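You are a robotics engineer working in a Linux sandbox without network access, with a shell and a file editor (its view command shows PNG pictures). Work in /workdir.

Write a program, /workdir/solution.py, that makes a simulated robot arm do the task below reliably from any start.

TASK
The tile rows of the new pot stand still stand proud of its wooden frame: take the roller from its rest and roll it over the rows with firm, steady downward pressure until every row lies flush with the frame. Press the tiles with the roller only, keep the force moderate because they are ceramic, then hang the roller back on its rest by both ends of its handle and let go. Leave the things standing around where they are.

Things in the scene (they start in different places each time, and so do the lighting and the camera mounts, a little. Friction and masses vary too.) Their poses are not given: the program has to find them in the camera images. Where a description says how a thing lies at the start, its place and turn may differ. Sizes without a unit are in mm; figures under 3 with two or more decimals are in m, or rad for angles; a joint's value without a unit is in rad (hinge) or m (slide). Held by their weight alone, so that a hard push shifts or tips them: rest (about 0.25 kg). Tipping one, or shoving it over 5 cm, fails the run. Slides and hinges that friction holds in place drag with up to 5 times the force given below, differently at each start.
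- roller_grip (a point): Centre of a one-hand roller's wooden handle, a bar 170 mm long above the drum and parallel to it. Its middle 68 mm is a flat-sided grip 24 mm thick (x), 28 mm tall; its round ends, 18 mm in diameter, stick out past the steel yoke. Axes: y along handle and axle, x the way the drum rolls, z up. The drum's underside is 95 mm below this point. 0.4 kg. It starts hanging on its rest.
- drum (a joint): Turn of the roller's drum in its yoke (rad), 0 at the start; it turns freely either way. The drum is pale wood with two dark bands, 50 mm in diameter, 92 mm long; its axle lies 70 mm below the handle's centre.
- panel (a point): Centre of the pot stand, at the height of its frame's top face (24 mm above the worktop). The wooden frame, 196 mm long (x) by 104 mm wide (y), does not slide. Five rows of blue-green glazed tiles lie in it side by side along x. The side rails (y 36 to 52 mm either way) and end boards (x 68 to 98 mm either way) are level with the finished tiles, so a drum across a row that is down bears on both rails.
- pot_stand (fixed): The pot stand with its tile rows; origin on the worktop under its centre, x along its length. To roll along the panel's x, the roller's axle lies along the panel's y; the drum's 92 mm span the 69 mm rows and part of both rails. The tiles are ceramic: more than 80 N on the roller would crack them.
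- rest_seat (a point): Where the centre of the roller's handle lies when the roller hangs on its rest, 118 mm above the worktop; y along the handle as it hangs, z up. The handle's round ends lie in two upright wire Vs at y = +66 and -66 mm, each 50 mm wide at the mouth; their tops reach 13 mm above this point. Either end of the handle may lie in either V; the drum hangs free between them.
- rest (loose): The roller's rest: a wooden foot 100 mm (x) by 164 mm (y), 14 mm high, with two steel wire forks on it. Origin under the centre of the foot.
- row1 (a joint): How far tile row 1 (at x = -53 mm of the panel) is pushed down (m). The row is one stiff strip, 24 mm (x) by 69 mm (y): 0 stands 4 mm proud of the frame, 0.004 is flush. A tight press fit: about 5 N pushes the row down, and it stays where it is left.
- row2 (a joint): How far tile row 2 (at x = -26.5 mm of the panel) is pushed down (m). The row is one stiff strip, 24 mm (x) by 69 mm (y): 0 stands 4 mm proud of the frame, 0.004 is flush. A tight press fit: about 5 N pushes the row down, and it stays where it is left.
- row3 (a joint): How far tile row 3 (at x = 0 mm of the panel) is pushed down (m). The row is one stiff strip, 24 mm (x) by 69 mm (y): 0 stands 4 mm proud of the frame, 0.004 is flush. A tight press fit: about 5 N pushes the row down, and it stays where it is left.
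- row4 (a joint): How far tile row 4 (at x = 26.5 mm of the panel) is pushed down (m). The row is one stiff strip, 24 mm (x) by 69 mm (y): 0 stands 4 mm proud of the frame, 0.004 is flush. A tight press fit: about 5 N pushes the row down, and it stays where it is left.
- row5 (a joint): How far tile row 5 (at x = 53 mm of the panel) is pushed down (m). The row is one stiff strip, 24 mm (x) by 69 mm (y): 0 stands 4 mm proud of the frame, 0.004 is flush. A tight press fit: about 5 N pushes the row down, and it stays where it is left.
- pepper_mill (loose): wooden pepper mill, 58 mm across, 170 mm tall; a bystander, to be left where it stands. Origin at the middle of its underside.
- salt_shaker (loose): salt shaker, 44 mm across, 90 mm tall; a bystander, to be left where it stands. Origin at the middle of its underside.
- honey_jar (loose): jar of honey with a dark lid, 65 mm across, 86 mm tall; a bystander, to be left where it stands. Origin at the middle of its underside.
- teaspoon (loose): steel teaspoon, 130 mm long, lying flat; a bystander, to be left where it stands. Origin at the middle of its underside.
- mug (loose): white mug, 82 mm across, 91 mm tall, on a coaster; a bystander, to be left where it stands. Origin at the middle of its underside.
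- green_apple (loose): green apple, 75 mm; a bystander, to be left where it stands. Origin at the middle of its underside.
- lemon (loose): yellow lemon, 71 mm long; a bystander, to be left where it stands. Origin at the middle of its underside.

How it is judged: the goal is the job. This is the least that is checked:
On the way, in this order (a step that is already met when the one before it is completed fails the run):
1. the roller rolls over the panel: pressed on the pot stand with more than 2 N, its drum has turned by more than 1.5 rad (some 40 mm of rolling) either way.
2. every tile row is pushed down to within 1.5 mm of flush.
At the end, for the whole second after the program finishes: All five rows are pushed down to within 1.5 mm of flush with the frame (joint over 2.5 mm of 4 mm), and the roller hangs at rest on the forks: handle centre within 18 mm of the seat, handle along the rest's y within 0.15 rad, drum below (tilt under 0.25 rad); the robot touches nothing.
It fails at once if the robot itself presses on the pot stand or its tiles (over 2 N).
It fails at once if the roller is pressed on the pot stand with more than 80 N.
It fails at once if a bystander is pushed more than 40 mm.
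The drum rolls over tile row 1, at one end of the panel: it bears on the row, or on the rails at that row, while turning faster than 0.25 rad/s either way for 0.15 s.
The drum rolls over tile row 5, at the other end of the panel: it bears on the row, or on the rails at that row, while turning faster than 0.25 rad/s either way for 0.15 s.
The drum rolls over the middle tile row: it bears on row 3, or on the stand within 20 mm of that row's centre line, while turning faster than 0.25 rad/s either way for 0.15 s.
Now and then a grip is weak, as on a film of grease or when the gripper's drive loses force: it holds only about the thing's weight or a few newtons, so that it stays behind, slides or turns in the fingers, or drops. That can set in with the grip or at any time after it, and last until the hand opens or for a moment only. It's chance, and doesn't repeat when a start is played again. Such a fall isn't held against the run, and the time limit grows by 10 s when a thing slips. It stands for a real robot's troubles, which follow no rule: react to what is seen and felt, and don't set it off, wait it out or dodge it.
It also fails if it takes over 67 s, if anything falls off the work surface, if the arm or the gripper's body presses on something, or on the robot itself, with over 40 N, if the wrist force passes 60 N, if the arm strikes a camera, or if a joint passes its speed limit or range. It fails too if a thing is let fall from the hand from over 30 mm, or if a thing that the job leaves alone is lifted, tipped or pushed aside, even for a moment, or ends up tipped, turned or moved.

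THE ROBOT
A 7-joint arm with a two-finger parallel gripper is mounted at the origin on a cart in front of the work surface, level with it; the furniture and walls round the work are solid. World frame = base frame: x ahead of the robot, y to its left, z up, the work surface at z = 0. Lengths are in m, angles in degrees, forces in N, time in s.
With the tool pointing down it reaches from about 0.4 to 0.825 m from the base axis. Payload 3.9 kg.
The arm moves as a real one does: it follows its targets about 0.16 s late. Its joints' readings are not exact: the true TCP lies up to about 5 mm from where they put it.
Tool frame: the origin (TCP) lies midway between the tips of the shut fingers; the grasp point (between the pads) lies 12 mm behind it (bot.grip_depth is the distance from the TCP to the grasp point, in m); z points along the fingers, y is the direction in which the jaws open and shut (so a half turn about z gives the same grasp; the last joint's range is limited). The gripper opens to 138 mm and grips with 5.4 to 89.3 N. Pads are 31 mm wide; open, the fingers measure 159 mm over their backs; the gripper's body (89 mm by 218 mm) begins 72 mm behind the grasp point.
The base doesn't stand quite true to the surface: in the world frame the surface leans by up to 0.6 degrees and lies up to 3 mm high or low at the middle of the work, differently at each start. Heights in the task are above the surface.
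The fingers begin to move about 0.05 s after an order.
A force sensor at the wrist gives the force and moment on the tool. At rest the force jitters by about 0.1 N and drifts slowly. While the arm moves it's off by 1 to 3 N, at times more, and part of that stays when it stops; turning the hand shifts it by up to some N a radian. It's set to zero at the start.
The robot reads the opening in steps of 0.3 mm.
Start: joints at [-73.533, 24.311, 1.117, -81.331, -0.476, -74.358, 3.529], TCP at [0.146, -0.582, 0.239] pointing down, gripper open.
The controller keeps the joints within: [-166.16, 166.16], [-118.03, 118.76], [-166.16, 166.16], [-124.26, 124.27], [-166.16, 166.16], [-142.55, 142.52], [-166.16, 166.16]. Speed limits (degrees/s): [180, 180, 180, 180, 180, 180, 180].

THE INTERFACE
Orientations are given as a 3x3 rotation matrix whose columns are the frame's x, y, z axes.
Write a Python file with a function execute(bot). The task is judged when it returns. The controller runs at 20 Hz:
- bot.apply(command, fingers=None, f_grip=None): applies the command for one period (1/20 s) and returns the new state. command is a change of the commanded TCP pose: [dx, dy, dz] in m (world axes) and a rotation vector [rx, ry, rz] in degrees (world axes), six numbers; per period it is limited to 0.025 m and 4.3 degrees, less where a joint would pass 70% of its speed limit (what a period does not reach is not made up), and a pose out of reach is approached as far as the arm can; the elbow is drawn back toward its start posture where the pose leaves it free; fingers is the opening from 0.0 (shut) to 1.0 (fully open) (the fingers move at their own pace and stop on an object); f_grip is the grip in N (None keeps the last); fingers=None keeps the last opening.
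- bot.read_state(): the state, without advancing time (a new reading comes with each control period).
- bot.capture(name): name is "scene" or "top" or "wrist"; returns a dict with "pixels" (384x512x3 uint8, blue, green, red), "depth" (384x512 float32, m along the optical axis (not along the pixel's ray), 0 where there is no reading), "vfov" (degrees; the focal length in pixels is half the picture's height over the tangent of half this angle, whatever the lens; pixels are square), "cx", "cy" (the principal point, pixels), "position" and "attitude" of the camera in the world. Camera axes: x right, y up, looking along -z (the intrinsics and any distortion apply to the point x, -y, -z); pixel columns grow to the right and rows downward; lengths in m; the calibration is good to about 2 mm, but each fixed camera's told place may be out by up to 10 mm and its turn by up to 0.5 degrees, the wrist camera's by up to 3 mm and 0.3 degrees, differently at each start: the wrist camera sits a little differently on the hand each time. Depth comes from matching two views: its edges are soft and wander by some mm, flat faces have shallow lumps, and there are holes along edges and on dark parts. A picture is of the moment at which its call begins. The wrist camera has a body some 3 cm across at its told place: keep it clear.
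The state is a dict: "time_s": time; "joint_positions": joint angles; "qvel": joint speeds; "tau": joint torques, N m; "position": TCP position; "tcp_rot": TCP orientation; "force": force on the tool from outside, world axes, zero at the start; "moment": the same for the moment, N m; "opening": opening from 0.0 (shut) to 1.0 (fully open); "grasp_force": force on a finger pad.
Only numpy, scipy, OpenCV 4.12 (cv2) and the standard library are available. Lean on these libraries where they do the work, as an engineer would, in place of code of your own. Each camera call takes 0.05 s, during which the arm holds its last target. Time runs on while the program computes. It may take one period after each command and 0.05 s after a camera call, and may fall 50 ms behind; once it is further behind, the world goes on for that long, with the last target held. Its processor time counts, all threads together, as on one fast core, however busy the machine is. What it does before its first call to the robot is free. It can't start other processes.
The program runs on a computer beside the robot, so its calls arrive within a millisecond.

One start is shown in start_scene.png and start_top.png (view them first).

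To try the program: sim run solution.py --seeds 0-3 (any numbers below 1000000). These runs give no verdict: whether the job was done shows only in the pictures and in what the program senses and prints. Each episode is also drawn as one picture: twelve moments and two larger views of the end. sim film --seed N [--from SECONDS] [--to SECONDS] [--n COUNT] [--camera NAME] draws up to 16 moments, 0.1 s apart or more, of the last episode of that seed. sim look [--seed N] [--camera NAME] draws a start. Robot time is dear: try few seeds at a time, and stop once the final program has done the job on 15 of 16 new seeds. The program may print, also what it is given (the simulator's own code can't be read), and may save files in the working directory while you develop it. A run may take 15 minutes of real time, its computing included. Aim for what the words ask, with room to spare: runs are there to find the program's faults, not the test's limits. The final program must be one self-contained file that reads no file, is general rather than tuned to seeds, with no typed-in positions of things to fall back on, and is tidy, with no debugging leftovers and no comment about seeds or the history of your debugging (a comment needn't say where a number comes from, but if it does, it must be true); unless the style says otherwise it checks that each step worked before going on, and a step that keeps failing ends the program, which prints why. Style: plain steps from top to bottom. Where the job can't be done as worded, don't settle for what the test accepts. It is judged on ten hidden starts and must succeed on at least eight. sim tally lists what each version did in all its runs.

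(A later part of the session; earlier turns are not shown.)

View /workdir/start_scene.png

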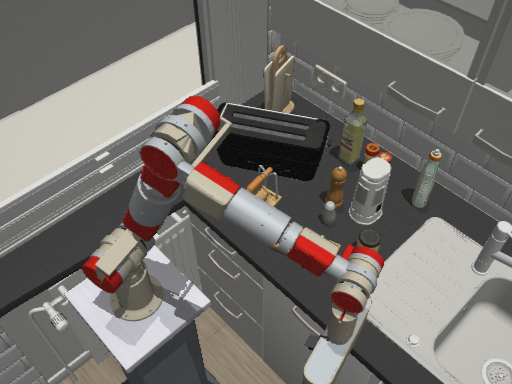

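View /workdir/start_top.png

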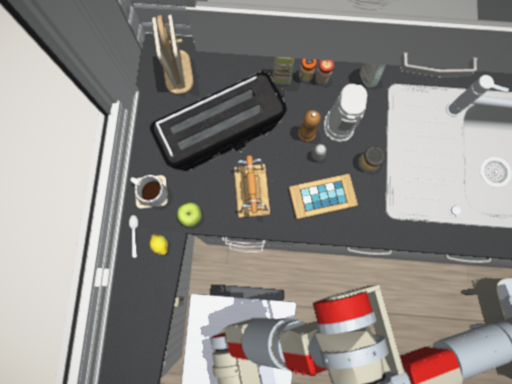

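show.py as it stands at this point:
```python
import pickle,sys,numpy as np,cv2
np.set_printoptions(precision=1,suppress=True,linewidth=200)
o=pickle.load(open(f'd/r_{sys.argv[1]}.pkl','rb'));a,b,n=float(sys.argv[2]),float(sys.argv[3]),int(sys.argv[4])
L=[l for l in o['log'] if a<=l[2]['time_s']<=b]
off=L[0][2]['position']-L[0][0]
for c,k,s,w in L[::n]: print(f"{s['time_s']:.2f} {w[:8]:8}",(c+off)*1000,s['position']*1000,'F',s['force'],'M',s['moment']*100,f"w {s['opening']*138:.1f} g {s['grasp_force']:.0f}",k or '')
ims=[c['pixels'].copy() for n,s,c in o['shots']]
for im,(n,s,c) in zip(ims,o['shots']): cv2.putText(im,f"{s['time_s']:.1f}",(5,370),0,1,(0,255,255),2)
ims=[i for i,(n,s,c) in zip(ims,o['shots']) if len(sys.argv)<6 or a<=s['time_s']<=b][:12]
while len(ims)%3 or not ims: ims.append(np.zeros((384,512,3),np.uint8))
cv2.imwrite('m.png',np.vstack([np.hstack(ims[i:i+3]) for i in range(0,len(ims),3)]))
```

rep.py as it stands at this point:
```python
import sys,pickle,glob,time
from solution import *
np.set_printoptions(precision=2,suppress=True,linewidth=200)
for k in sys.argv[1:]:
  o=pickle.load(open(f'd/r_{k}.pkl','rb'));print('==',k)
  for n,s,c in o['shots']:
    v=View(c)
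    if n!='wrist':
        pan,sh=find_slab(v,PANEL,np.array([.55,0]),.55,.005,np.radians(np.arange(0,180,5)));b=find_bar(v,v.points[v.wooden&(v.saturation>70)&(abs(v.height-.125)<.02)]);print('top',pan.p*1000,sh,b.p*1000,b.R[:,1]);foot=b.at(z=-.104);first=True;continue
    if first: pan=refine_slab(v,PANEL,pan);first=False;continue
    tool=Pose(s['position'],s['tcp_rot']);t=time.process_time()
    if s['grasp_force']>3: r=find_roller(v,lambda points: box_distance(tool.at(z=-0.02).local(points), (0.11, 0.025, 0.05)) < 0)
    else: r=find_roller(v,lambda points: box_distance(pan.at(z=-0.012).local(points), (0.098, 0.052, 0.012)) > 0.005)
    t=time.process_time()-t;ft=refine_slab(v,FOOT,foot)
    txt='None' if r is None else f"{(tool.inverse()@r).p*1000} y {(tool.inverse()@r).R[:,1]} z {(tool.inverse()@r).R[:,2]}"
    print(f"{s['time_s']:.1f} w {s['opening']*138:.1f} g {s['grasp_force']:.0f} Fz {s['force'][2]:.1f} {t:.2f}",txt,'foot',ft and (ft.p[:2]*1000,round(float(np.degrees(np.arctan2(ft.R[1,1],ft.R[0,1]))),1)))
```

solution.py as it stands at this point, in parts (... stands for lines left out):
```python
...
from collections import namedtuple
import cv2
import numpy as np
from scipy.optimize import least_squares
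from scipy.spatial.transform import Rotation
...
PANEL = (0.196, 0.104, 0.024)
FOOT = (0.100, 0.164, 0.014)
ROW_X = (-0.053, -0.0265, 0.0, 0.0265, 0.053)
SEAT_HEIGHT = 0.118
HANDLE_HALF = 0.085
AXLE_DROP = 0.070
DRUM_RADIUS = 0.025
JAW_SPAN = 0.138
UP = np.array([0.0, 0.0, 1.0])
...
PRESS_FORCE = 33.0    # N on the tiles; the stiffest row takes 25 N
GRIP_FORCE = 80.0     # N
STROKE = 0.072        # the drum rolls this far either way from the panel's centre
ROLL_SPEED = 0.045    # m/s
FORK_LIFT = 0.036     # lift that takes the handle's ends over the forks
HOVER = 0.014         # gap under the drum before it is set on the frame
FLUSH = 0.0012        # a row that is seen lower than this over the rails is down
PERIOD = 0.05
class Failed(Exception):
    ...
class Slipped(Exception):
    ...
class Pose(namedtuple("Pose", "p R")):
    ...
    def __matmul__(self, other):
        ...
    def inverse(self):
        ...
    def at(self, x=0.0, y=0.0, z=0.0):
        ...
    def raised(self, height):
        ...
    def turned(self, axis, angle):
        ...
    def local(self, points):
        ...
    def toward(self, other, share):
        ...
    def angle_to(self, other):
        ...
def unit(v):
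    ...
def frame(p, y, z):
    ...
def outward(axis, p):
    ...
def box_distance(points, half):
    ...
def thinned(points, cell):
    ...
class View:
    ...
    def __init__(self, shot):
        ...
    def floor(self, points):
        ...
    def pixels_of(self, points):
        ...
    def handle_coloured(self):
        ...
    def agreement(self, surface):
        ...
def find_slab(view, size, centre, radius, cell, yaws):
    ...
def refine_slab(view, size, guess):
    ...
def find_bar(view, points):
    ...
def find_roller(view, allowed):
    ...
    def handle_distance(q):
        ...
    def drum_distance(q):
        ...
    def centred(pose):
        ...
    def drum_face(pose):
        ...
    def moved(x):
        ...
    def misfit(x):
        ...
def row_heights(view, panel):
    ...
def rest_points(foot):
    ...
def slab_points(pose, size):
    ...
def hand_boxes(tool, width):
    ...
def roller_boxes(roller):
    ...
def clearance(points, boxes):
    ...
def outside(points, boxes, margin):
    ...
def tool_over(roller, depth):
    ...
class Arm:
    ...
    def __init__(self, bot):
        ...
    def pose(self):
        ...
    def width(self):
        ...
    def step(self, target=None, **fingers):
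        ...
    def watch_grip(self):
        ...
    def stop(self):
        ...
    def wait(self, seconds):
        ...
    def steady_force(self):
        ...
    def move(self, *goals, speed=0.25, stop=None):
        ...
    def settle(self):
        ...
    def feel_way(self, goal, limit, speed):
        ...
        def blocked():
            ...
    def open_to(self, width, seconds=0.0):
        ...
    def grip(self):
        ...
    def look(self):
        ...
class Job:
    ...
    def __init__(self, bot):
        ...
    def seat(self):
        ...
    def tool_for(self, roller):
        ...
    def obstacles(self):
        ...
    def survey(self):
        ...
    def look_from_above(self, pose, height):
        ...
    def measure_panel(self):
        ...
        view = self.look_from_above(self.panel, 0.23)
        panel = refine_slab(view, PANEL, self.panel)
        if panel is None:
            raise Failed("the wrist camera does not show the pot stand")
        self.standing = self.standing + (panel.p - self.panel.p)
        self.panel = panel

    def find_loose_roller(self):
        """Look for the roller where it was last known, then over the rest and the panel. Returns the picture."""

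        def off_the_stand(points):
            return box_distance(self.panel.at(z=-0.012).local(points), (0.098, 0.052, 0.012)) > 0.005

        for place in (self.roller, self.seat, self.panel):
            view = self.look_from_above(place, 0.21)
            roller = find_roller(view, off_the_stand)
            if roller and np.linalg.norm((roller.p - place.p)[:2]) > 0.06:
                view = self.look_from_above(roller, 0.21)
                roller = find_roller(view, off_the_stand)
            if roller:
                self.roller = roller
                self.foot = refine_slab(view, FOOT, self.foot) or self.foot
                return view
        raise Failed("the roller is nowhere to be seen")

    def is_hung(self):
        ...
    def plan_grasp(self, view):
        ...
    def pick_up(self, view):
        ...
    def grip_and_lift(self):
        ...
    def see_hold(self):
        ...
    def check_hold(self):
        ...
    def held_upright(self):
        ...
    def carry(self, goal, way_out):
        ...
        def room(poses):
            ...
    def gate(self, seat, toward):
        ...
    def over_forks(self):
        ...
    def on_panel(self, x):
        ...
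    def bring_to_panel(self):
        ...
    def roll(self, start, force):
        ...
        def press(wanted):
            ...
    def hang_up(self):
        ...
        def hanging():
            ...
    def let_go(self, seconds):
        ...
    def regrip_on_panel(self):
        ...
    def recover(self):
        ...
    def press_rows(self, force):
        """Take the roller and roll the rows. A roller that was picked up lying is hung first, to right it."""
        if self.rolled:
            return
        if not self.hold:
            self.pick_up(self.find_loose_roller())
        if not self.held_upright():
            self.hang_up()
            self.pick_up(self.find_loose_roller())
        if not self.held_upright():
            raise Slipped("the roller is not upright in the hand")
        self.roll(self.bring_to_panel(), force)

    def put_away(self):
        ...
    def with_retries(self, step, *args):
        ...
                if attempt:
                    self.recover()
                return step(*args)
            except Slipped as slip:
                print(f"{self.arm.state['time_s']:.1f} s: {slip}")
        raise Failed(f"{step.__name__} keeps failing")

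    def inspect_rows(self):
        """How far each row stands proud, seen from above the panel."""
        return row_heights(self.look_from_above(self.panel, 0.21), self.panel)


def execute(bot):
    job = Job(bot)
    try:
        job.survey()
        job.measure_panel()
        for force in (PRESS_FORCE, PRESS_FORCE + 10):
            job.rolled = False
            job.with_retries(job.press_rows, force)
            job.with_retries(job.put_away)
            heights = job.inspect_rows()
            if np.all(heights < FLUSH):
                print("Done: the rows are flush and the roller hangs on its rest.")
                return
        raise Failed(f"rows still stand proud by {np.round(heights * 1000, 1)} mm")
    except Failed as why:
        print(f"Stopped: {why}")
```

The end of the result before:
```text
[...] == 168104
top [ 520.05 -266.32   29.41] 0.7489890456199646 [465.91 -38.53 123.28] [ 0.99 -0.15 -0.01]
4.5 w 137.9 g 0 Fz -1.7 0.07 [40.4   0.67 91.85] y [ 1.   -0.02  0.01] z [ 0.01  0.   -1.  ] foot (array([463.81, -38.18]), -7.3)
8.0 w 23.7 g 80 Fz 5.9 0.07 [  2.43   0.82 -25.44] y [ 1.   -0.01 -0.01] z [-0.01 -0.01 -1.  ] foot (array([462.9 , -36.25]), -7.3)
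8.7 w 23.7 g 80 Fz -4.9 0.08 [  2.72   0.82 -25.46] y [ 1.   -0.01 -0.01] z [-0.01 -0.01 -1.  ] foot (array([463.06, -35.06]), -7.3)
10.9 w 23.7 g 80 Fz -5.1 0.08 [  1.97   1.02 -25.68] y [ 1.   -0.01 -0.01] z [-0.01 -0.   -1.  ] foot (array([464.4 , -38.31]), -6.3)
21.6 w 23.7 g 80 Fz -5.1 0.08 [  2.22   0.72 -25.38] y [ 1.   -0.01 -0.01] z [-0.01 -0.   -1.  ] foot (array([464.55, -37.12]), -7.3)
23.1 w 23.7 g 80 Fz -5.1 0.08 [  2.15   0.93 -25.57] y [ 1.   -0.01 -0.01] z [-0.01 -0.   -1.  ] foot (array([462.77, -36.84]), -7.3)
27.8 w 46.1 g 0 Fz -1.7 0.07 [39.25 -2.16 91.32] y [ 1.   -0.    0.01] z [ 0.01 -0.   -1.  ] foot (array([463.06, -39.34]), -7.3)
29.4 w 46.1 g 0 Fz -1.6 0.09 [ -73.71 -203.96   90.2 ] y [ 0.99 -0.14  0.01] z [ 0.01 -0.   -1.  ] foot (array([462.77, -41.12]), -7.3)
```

```bash
cd /workdir; python3 show.py 967096 27.7 30.6 2 1; python3 show.py 713520 37.7 40.1 2 | cut -c1-130; python3 show.py 713520 21.5 26.7 3 | cut -c1-140;sim film --seed 1 --from 28.2 --to 29.7 --n 6 --camera wrist
```

```text
27.70 roll     [445.  -38.9 106.8] [445.  -38.9 106.8] F [ 1.1  3.1 -5.1] M [-43.  -20.1   4.9] w 27.9 g 80 
27.80 roll     [445.  -38.9 106.8] [445.4 -40.  108.2] F [ 0.6  3.  -5.4] M [-43.3 -18.9   6.3] w 27.9 g 80 
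27.95 carry    [444.1 -41.4 107.2] [446.  -40.5 109.2] F [ 0.9  3.5 -5.7] M [-40.1 -19.8   4.4] w 27.9 g 80 
28.05 carry    [441.5 -48.4 108.3] [446.  -41.2 109.8] F [ 1.1  3.8 -5.8] M [-39.2 -18.4   4.3] w 27.9 g 80 
28.15 carry    [437.5 -59.1 109.9] [446.1 -43.5 111.2] F [ 1.3  4.1 -5.7] M [-39.6 -17.5   3.8] w 27.9 g 80 
28.25 carry    [445.7 -69.6 111.8] [444.5 -52.5 113.2] F [ 1.2  3.  -4.6] M [-40.4 -20.9   5. ] w 27.9 g 80 
28.35 carry    [457.9 -81.2 114.1] [442.3 -65.6 115. ] F [-2.   1.3 -6.8] M [-71.8  28.7  18.3] w 27.9 g 80 
28.45 carry    [471.1 -93.9 116.5] [454.2 -78.1 118.3] F [ 2.1  1.9 -7.1] M [-58.  -31.2   1.3] w 27.9 g 80 
28.55 carry    [ 484.8 -106.9  119. ] [466.6 -90.  120.9] F [ 0.9  2.4 -5. ] M [-40.6  -5.5   4.9] w 27.9 g 80 
28.65 carry    [ 498.3 -119.8  121.5] [ 479.5 -102.6  123.2] F [ 0.5  1.9 -4.9] M [-43.9  -6.9   4.5] w 27.9 g 80 
28.75 carry    [ 511.1 -132.   123.9] [ 492.9 -115.6  125.7] F [ 0.7  2.4 -4.8] M [-45.8  -7.    3.7] w 27.9 g 80 
28.85 carry    [ 525.7 -138.1  124.8] [ 505.8 -128.2  128. ] F [ 1.   2.1 -5. ] M [-45.8  -3.3   5.2] w 27.9 g 80 
28.95 carry    [ 537.9 -143.1  125.6] [ 518.5 -140.4  129.6] F [ 0.9  3.  -4.9] M [-34.   -5.8   2.7] w 27.9 g 80 
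29.05 carry    [ 546.8 -146.8  126.1] [ 530.1 -150.1  130.6] F [ 1.7  1.5 -6. ] M [-56.1  -6.7   3.5] w 27.9 g 80 
29.15 carry    [ 551.6 -148.7  126.4] [ 541.2 -153.   131.3] F [ 1.8  2.3 -5.3] M [-45.2 -10.    2. ] w 27.9 g 80 
29.25 hang_up  [ 552.3 -149.   126.4] [ 548.3 -154.   130.9] F [ 1.4  2.  -5.7] M [-51.9  -9.2   2.3] w 27.9 g 80 
29.35 hang_up  [ 552.3 -149.   126.4] [ 551.7 -152.6  130.3] F [ 1.3  2.2 -5.5] M [-45.7  -5.6   2.4] w 27.9 g 80 
29.45 hang_up  [ 552.3 -149.   126.4] [ 552.8 -151.3  129.9] F [ 1.2  2.3 -5.5] M [-44.8  -2.1   3. ] w 27.9 g 80 
29.55 hang_up  [ 552.3 -149.   126.4] [ 553.3 -150.4  129.7] F [ 1.1  2.5 -5.3] M [-45.4  -2.3   4.5] w 27.9 g 80 
29.65 hang_up  [ 552.3 -149.   126.4] [ 553.6 -149.9  129.5] F [ 1.1  2.3 -5.4] M [-44.7  -2.3   3.3] w 27.9 g 80 
29.80 hang_up  [ 552.  -152.3  126.5] [ 553.9 -149.8  129.4] F [ 1.   2.4 -5.4] M [-43.2  -1.    4.1] w 27.9 g 80 
29.90 hang_up  [ 551.2 -160.8  126.7] [ 553.8 -150.4  129.2] F [ 0.8  2.6 -6.1] M [-43.9   1.6   4.9] w 27.9 g 80 
30.00 hang_up  [ 550.1 -172.3  126.9] [ 555.  -152.2  129.7] F [ 1.6  3.3 -6. ] M [-47.1  -1.    4.7] w 27.9 g 80 
30.10 hang_up  [ 548.9 -185.   127.2] [ 554.9 -160.8  130.1] F [ 1.5  4.6 -5.7] M [-26.7  -9.5   3.8] w 27.9 g 80 
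30.20 hang_up  [ 547.8 -196.5  127.4] [ 551.4 -179.1  129.9] F [ 0.   1.  -6.1] M [-76.1  10.8   9.1] w 27.9 g 80 
30.30 hang_up  [ 547.  -205.   127.6] [ 549.3 -194.   130.1] F [ 1.6  3.  -5.2] M [-44.1  -6.6   3.9] w 27.9 g 80 
30.40 hang_up  [ 546.7 -208.3  127.7] [ 546.2 -209.   130.2] F [ 1.5  0.8 -6.3] M [-75.3  -4.1   4. ] w 27.9 g 80 
30.50 hang_up  [ 546.7 -208.3  124.1] [ 544.  -216.7  130.4] F [ 0.5  0.6 -5.1] M [-66.    4.3   6.4] w 27.9 g 80 
30.60 hang_up  [ 546.7 -208.3  117.3] [ 545.6 -213.9  128.8] F [ 0.4  1.7 -4.9] M [-55.1   9.4   8.6] w 27.9 g 80 
37.70 grip_and [ 527.3 -155.5  101.4] [ 527.3 -155.5  101.4] F [-0.7 -0.1 -3.5] M [ 5.8  0.1 -0.1] w 27.9 g 80 
37.85 recover  [ 526.8 -155.2   99.2] [ 526.2 -155.5  102.2] F [-1.2 -0.2 -3.8] M [ 5.   2.9 -0.5] w 27.9 g 80 
37.95 recover  [ 526.8 -155.2   99.2] [ 526.6 -155.5  102.2] F [-1.1  0.2 -4.3] M [4.3 1.7 0.4] w 27.9 g 80 
38.05 recover  [ 526.8 -155.2   99.2] [ 527.4 -155.6  102.3] F [-0.8 -0.1 -3.8] M [ 3.9 -0.8 -0.4] w 27.9 g 80 
38.15 recover  [ 526.8 -155.2   99.2] [ 527.7 -155.7  102.4] F [-1.   0.1 -3.8] M [5.2 0.9 0.3] w 27.9 g 80 
38.37 carry    [ 524.8 -158.4  100. ] [ 527.8 -155.7  102.4] F [-1.1 -0.2 -4. ] M [4.8 2.4 0.3] w 27.9 g 80 
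38.47 carry    [ 519.2 -167.1  102.1] [ 527.4 -155.8  102.2] F [ 0.7  1.  -4.1] M [ 16.2 -20.4   0.9] w 27.9 g 80 
38.57 carry    [ 511.6 -179.8  105.5] [ 521.4 -161.   103.1] F [-0.5  1.5 -4.1] M [17.6 -0.4  0.9] w 27.9 g 80 
38.67 carry    [ 502.6 -194.8  109.5] [ 515.1 -172.9  106.5] F [-0.9  0.6 -3.8] M [ 2.1 -0.4  1.1] w 27.9 g 80 
38.77 carry    [ 493.1 -210.7  113.8] [ 507.7 -187.4  111.5] F [-2.   0.9 -2.7] M [-4.4 -1.6 -0.1] w 27.9 g 80 
38.87 carry    [ 484.1 -225.7  117.8] [ 498.7 -203.2  115.9] F [-1.2 -0.5 -3.5] M [-18.7  -3.2  -0.1] w 27.9 g 80 
38.97 carry    [ 476.7 -238.5  121.3] [ 489.4 -219.   119.9] F [-1.1 -0.4 -3.3] M [-28.1  -3.4  -0.2] w 27.9 g 80 
39.07 carry    [ 471.8 -247.4  123.9] [ 480.8 -234.1  123.6] F [-0.7 -0.  -2.8] M [-32.1  -3.6   0.9] w 27.9 g 80 
39.17 carry    [ 469.9 -250.7  124.8] [ 472.5 -249.1  126.5] F [-0.7 -1.6 -3. ] M [-41.9  -3.3  -1.9] w 27.9 g 80 
39.27 hang_up  [ 469.9 -250.7  124.8] [ 465.1 -259.9  127.9] F [-1.1 -1.  -3.4] M [-53.5   9.4   1. ] w 27.9 g 80 
39.37 hang_up  [ 469.9 -250.7  124.8] [ 464.1 -260.5  127.9] F [-1.7 -0.8 -3.5] M [-55.2   7.8   2. ] w 27.9 g 80 
39.47 hang_up  [ 469.9 -250.7  124.8] [ 469.1 -253.1  127.3] F [-1.6 -0.7 -4.1] M [-58.5   8.    1. ] w 27.9 g 80 
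39.57 hang_up  [ 469.9 -250.7  124.8] [ 474.8 -243.1  127. ] F [-0.6  0.1 -4.5] M [-59.6   6.4   0.6] w 27.9 g 80 
39.72 recover  [ 469.9 -250.7  124.8] [ 472.5 -247.2  127. ] F [-1.7  0.  -3.1] M [-41.7   6.5   2.3] w 27.9 g 80 
39.82 recover  [ 469.9 -250.7  124.8] [ 469.7 -251.7  126.9] F [-2.1  0.8 -3.3] M [-39.3  10.3   3.1] w 27.9 g 80 
39.92 recover  [ 469.9 -250.7  124.8] [ 468.1 -254.7  126.7] F [-1.5  0.  -3.3] M [-41.6   5.1   1.4] w 27.9 g 80 
40.02 recover  [ 469.9 -250.7  124.8] [ 469.1 -253.7  126.7] F [-1.  -0.3 -3.2] M [-43.6  -3.2   0.2] w 27.9 g 80 
21.50 hang_up  [ 505.2 -259.3  145.2] [ 505.2 -259.3  145.2] F [-0.5  0.2 -3.5] M [-90.   20.2   0.9] w 28.7 g 77 
21.65 hang_up  [ 505.2 -259.3  145.2] [ 508.9 -253.8  145.3] F [-0.7 -0.1 -3.8] M [-90.4  20.4  -0.2] w 28.7 g 77 
21.85 hang_up  [ 505.1 -259.9  145.2] [ 512.8 -247.2  145.8] F [ 0.1  0.7 -4.1] M [-93.1  19.3  -0.3] w 28.7 g 77 
22.00 hang_up  [ 502.9 -268.6  145. ] [ 509.5 -252.7  145.1] F [-0.8  0.3 -3.8] M [-89.6  23.6   0.5] w 28.7 g 77 
22.15 hang_up  [ 499.  -284.1  144.6] [ 505.8 -262.7  144. ] F [-0.4  0.4 -3.8] M [-83.2  18.3  -0.6] w 28.7 g 77 
22.30 hang_up  [ 494.4 -302.3  144.2] [ 501.5 -279.4  143.8] F [-1.2  0.5 -3.3] M [-86.7  20.3   0. ] w 28.7 g 77 
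22.45 hang_up  [ 490.2 -319.2  143.8] [ 496.9 -297.7  143.4] F [-1.  -0.1 -3.1] M [-90.3  20.2  -0.9] w 28.7 g 77 
22.60 hang_up  [ 487.4 -330.6  143.5] [ 492.6 -314.3  142.9] F [-0.5 -0.4 -3.2] M [-90.9  21.8   0.4] w 28.7 g 77 
22.75 hang_up  [ 486.7 -333.2  142.5] [ 488.5 -326.8  142.6] F [ 0.2 -0.  -3.5] M [-93.   20.3  -0.8] w 28.7 g 77 
22.90 hang_up  [ 486.7 -333.2  133.1] [ 483.6 -334.4  140.6] F [-1.1  0.5 -3.2] M [-84.3  25.    0.8] w 28.7 g 77 
23.05 hang_up  [ 486.7 -333.2  129.5] [ 488.6 -334.2  135.1] F [ 0.1 -0.1 -3.1] M [-86.2  15.6  -4.9] w 28.7 g 77 
23.20 hang_up  [ 486.7 -333.2  129.5] [ 492.7 -326.3  130.8] F [-0.5  0.2 -4.2] M [-94.5  26.1   0.8] w 28.7 g 77 
23.35 hang_up  [ 486.7 -333.2  129.4] [ 495.9 -321.3  130.4] F [ 0.9  1.1 -3.7] M [-77.5   8.7  -4.4] w 28.7 g 77 
23.50 hang_up  [ 486.7 -333.2  127.6] [ 489.6 -328.3  128.5] F [-0.2  0.1 -3.7] M [-85.1  20.7   0.5] w 28.7 g 77 
23.65 hang_up  [ 486.7 -333.2  124.3] [ 485.2 -334.2  126.8] F [-0.4 -0.1 -3.2] M [-92.   24.   -0.8] w 28.7 g 77 
23.80 hang_up  [ 486.7 -333.2  120.1] [ 485.8 -333.2  123.6] F [-0.5  0.7 -3.7] M [-86.7  20.7  -0.6] w 28.7 g 77 
23.95 hang_up  [ 486.7 -333.2  115.4] [ 490.  -327.2  119.5] F [-0.7  0.4 -3.2] M [-90.   21.    0.1] w 28.7 g 77 
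24.10 hang_up  [ 486.7 -333.2  111. ] [ 493.7 -322.7  115.5] F [ 0.2  0.8 -3.5] M [-84.   14.   -3.4] w 28.7 g 77 
24.25 hang_up  [ 486.7 -333.2  107.3] [ 491.2 -325.8  110.7] F [ 0.   0.8 -3.7] M [-85.7  17.6  -1.3] w 28.7 g 77 
24.40 hang_up  [ 486.7 -333.2  105. ] [ 487.9 -329.9  107.3] F [-0.9  0.9  0.5] M [-32.5 -10.4   5.2] w 28.7 g 78 
24.55 let_go   [ 481.9 -339.1  106.6] [ 488. -330.  107.] F [-1.9  0.8  7.5] M [36.1 -8.3 11.1] w 28.7 g 78 {'fingers': np.float64(0.2128972
24.70 let_go   [ 481.9 -339.1  106.6] [ 487.7 -330.3  106.4] F [0.1 1.5 3.2] M [ 7.2 -2.5 -1.6] w 30.6 g 9 {'fingers': np.float64(0.22795173
24.85 let_go   [ 481.9 -339.1  106.6] [ 487.1 -331.3  106.9] F [-0.3  0.   6.2] M [ 12.2 -11.9  -6.5] w 32.5 g 2 {'fingers': np.float64(0.24
25.00 let_go   [ 481.9 -339.1  106.6] [ 486.7 -332.1  106.7] F [ 0.1 -0.3  5.6] M [ -4.9 -17.1 -11.7] w 34.5 g 2 {'fingers': np.float64(0.25
25.15 let_go   [ 481.9 -339.1  106.6] [ 486.2 -332.7  106.5] F [ 0.4 -0.2  5. ] M [-12.8 -15.5 -12.3] w 36.7 g 2 {'fingers': np.float64(0.27
25.30 let_go   [ 481.9 -339.1  106.6] [ 485.6 -333.4  106.4] F [ 0.5 -0.3  4.9] M [-12.  -20.6 -16. ] w 38.6 g 2 {'fingers': np.float64(0.28
25.45 let_go   [ 481.9 -339.1  106.6] [ 485.  -334.2  106.3] F [ 0.5 -0.6  4.7] M [-19.8 -19.1 -15.6] w 40.8 g 2 {'fingers': np.float64(0.30
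25.60 let_go   [ 481.9 -339.1  106.6] [ 484.4 -334.9  106.1] F [ 0.3 -0.7  4. ] M [-24.3 -17.2 -13.7] w 42.8 g 2 {'fingers': np.float64(0.31
25.75 let_go   [ 481.9 -339.1  106.6] [ 483.8 -335.6  105.9] F [ 0.4 -0.5  3.8] M [-29.1 -17.4 -15.7] w 45.0 g 2 {'fingers': np.float64(0.33
25.90 let_go   [ 481.9 -339.1  106.6] [ 483.6 -336.   105.9] F [ 0.1 -0.7  4.3] M [-24.4 -11.8 -10.3] w 46.1 g 2 
26.05 let_go   [ 481.8 -339.7  107.7] [ 483.6 -335.9  105.6] F [ 0.8 -1.4  5.2] M [-21.3 -27.6 -22.4] w 46.1 g 2 
26.20 let_go   [ 479.8 -347.6  120.6] [ 483.  -335.7  105.8] F [ 2.4 -0.8  2.4] M [-45.  -31.7 -28.5] w 46.1 g 1 
26.35 let_go   [ 476.9 -358.9  139.2] [ 478.7 -340.2  114.3] F [ 0.3  0.3 -0.7] M [-65.3  11.2  -1.6] w 46.1 g 0 
26.50 let_go   [ 474.9 -366.7  152.1] [ 477.1 -353.7  133.5] F [-1.   0.2  0.4] M [-63.   14.4   0.2] w 46.1 g 0 
26.65 find_loo [ 473.9 -366.4  154.8] [ 475.8 -362.4  147.6] F [-0.5 -0.3  0.6] M [-61.   13.4  -1.5] w 46.1 g 0 
picture: /workdir/pics/part_0_1.png
```

```bash
cd /workdir; cat > dev_plot.py <<'E'
import pickle,sys,numpy as np,cv2
ks=sys.argv[1:];W=1600;H=260
im=np.full((H*len(ks),W,3),255,np.uint8)
for j,k in enumerate(ks):
    o=pickle.load(open(f'd/r_{k}.pkl','rb'));L=o['log']
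    t=np.array([l[2]['time_s'] for l in L]);c=np.array([l[0] for l in L]);p=np.array([l[2]['position'] for l in L])
    cd=np.column_stack([np.interp(t-.15,t,c[:,i]) for i in range(3)]);e=p-cd
    free=np.array([l[3] in('find_loose_roller','pick_up','inspect_rows') for l in L]);off=np.median(e[free],0);print(k,off.round(4));e-=off
    T=min(t[-1],45)
    for g in range(-20,21,5): cv2.line(im,(0,j*H+130+g*6),(W,j*H+130+g*6),(215,215,215) if g else (120,120,120))
    for i,col in enumerate(((0,0,255),(0,160,0),(255,0,0))):
        cv2.polylines(im,[np.column_stack([t/T*W,j*H+130-np.clip(e[:,i],-.021,.021)*6000]).astype(np.int32)],False,col)
    last=None
    for l in L:
        if l[3]!=last: x=int(l[2]['time_s']/T*W);cv2.line(im,(x,j*H),(x,j*H+H),(200,200,120));cv2.putText(im,l[3][:5],(x,j*H+15+12*(x%3)),0,.4,(0,0,0));last=l[3]
cv2.imwrite('m.png',im)
E
python3 dev_plot.py 8 331945 168104 955905 967096 713520; python3 -c "
import pickle,numpy as np
np.set_printoptions(precision=2,suppress=True,linewidth=200)
o=pickle.load(open('d/r_713520.pkl','rb'))
for c,k,s,w in [l for l in o['log'] if 22.9<l[2]['time_s']<24.3][::2]: print(round(s['time_s'],2),s['joint_positions'],s['tau'])"
```

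View /workdir/m.png

```text
8 [ 0.1461 -0.5821  0.2389]
331945 [ 0.1461 -0.5822  0.2391]
168104 [ 0.146  -0.5821  0.2387]
955905 [ 0.1462 -0.582   0.2388]
967096 [ 0.1464 -0.5821  0.239 ]
713520 [ 0.1463 -0.582   0.2389]
22.95 [-50.85  37.86   6.61 -78.42  23.08 -81.63 -36.01] [  0.96 -25.24   6.25  11.02   0.68  -0.28  -0.14]
23.05 [-50.76  38.15   7.12 -78.43  23.1  -80.98 -36.28] [ -1.24 -26.25   3.04   5.    -0.05  -0.51  -0.14]
23.15 [-50.46  38.3    7.5  -78.72  22.94 -80.62 -36.53] [ -2.28 -26.58   3.41   5.92   0.12  -0.4    0.02]
23.25 [-50.41  38.32   8.19 -78.94  22.86 -80.46 -36.47] [ -2.27 -26.11   2.92   5.54  -0.17  -0.3    0.15]
23.35 [-50.54  38.31   8.66 -79.08  22.77 -80.33 -36.34] [ -6.29 -27.27   2.12   5.65  -0.22  -0.43   0.17]
23.45 [-50.87  38.32   8.49 -79.19  22.56 -80.23 -36.22] [ -2.68 -27.59   3.51   5.48   0.1   -0.51   0.15]
23.55 [-51.14  38.32   8.08 -79.29  22.42 -80.12 -36.13] [ -2.08 -25.86   5.17   5.43   0.19  -0.48   0.14]
23.65 [-51.73  38.34   8.39 -79.41  22.34 -79.94 -36.11] [ -1.96 -25.08   3.84   5.16   0.16  -0.47   0.16]
23.75 [-51.97  38.44   8.63 -79.56  22.18 -79.69 -36.09] [ -0.48 -25.73   5.36   5.38   0.5   -0.52   0.13]
23.85 [-51.82  38.58   8.99 -79.74  22.19 -79.42 -36.1 ] [  0.4  -25.59   3.58   5.29   0.08  -0.46   0.03]
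23.95 [-51.5   38.74   9.22 -79.92  22.08 -79.1  -36.09] [ -1.34 -25.78   3.74   5.33   0.11  -0.45  -0.16]
24.05 [-51.43  38.9    9.71 -80.1   22.04 -78.78 -36.19] [ -3.03 -25.95   2.93   5.25  -0.3   -0.39  -0.12]
24.15 [-51.55  39.07   9.96 -80.28  21.93 -78.44 -36.27] [ -3.86 -25.84   2.95   5.31  -0.06  -0.44  -0.11]
24.25 [-51.75  39.24   9.84 -80.45  21.81 -78.12 -36.34] [ -3.12 -26.04   3.78   5.25   0.03  -0.48  -0.13]
```

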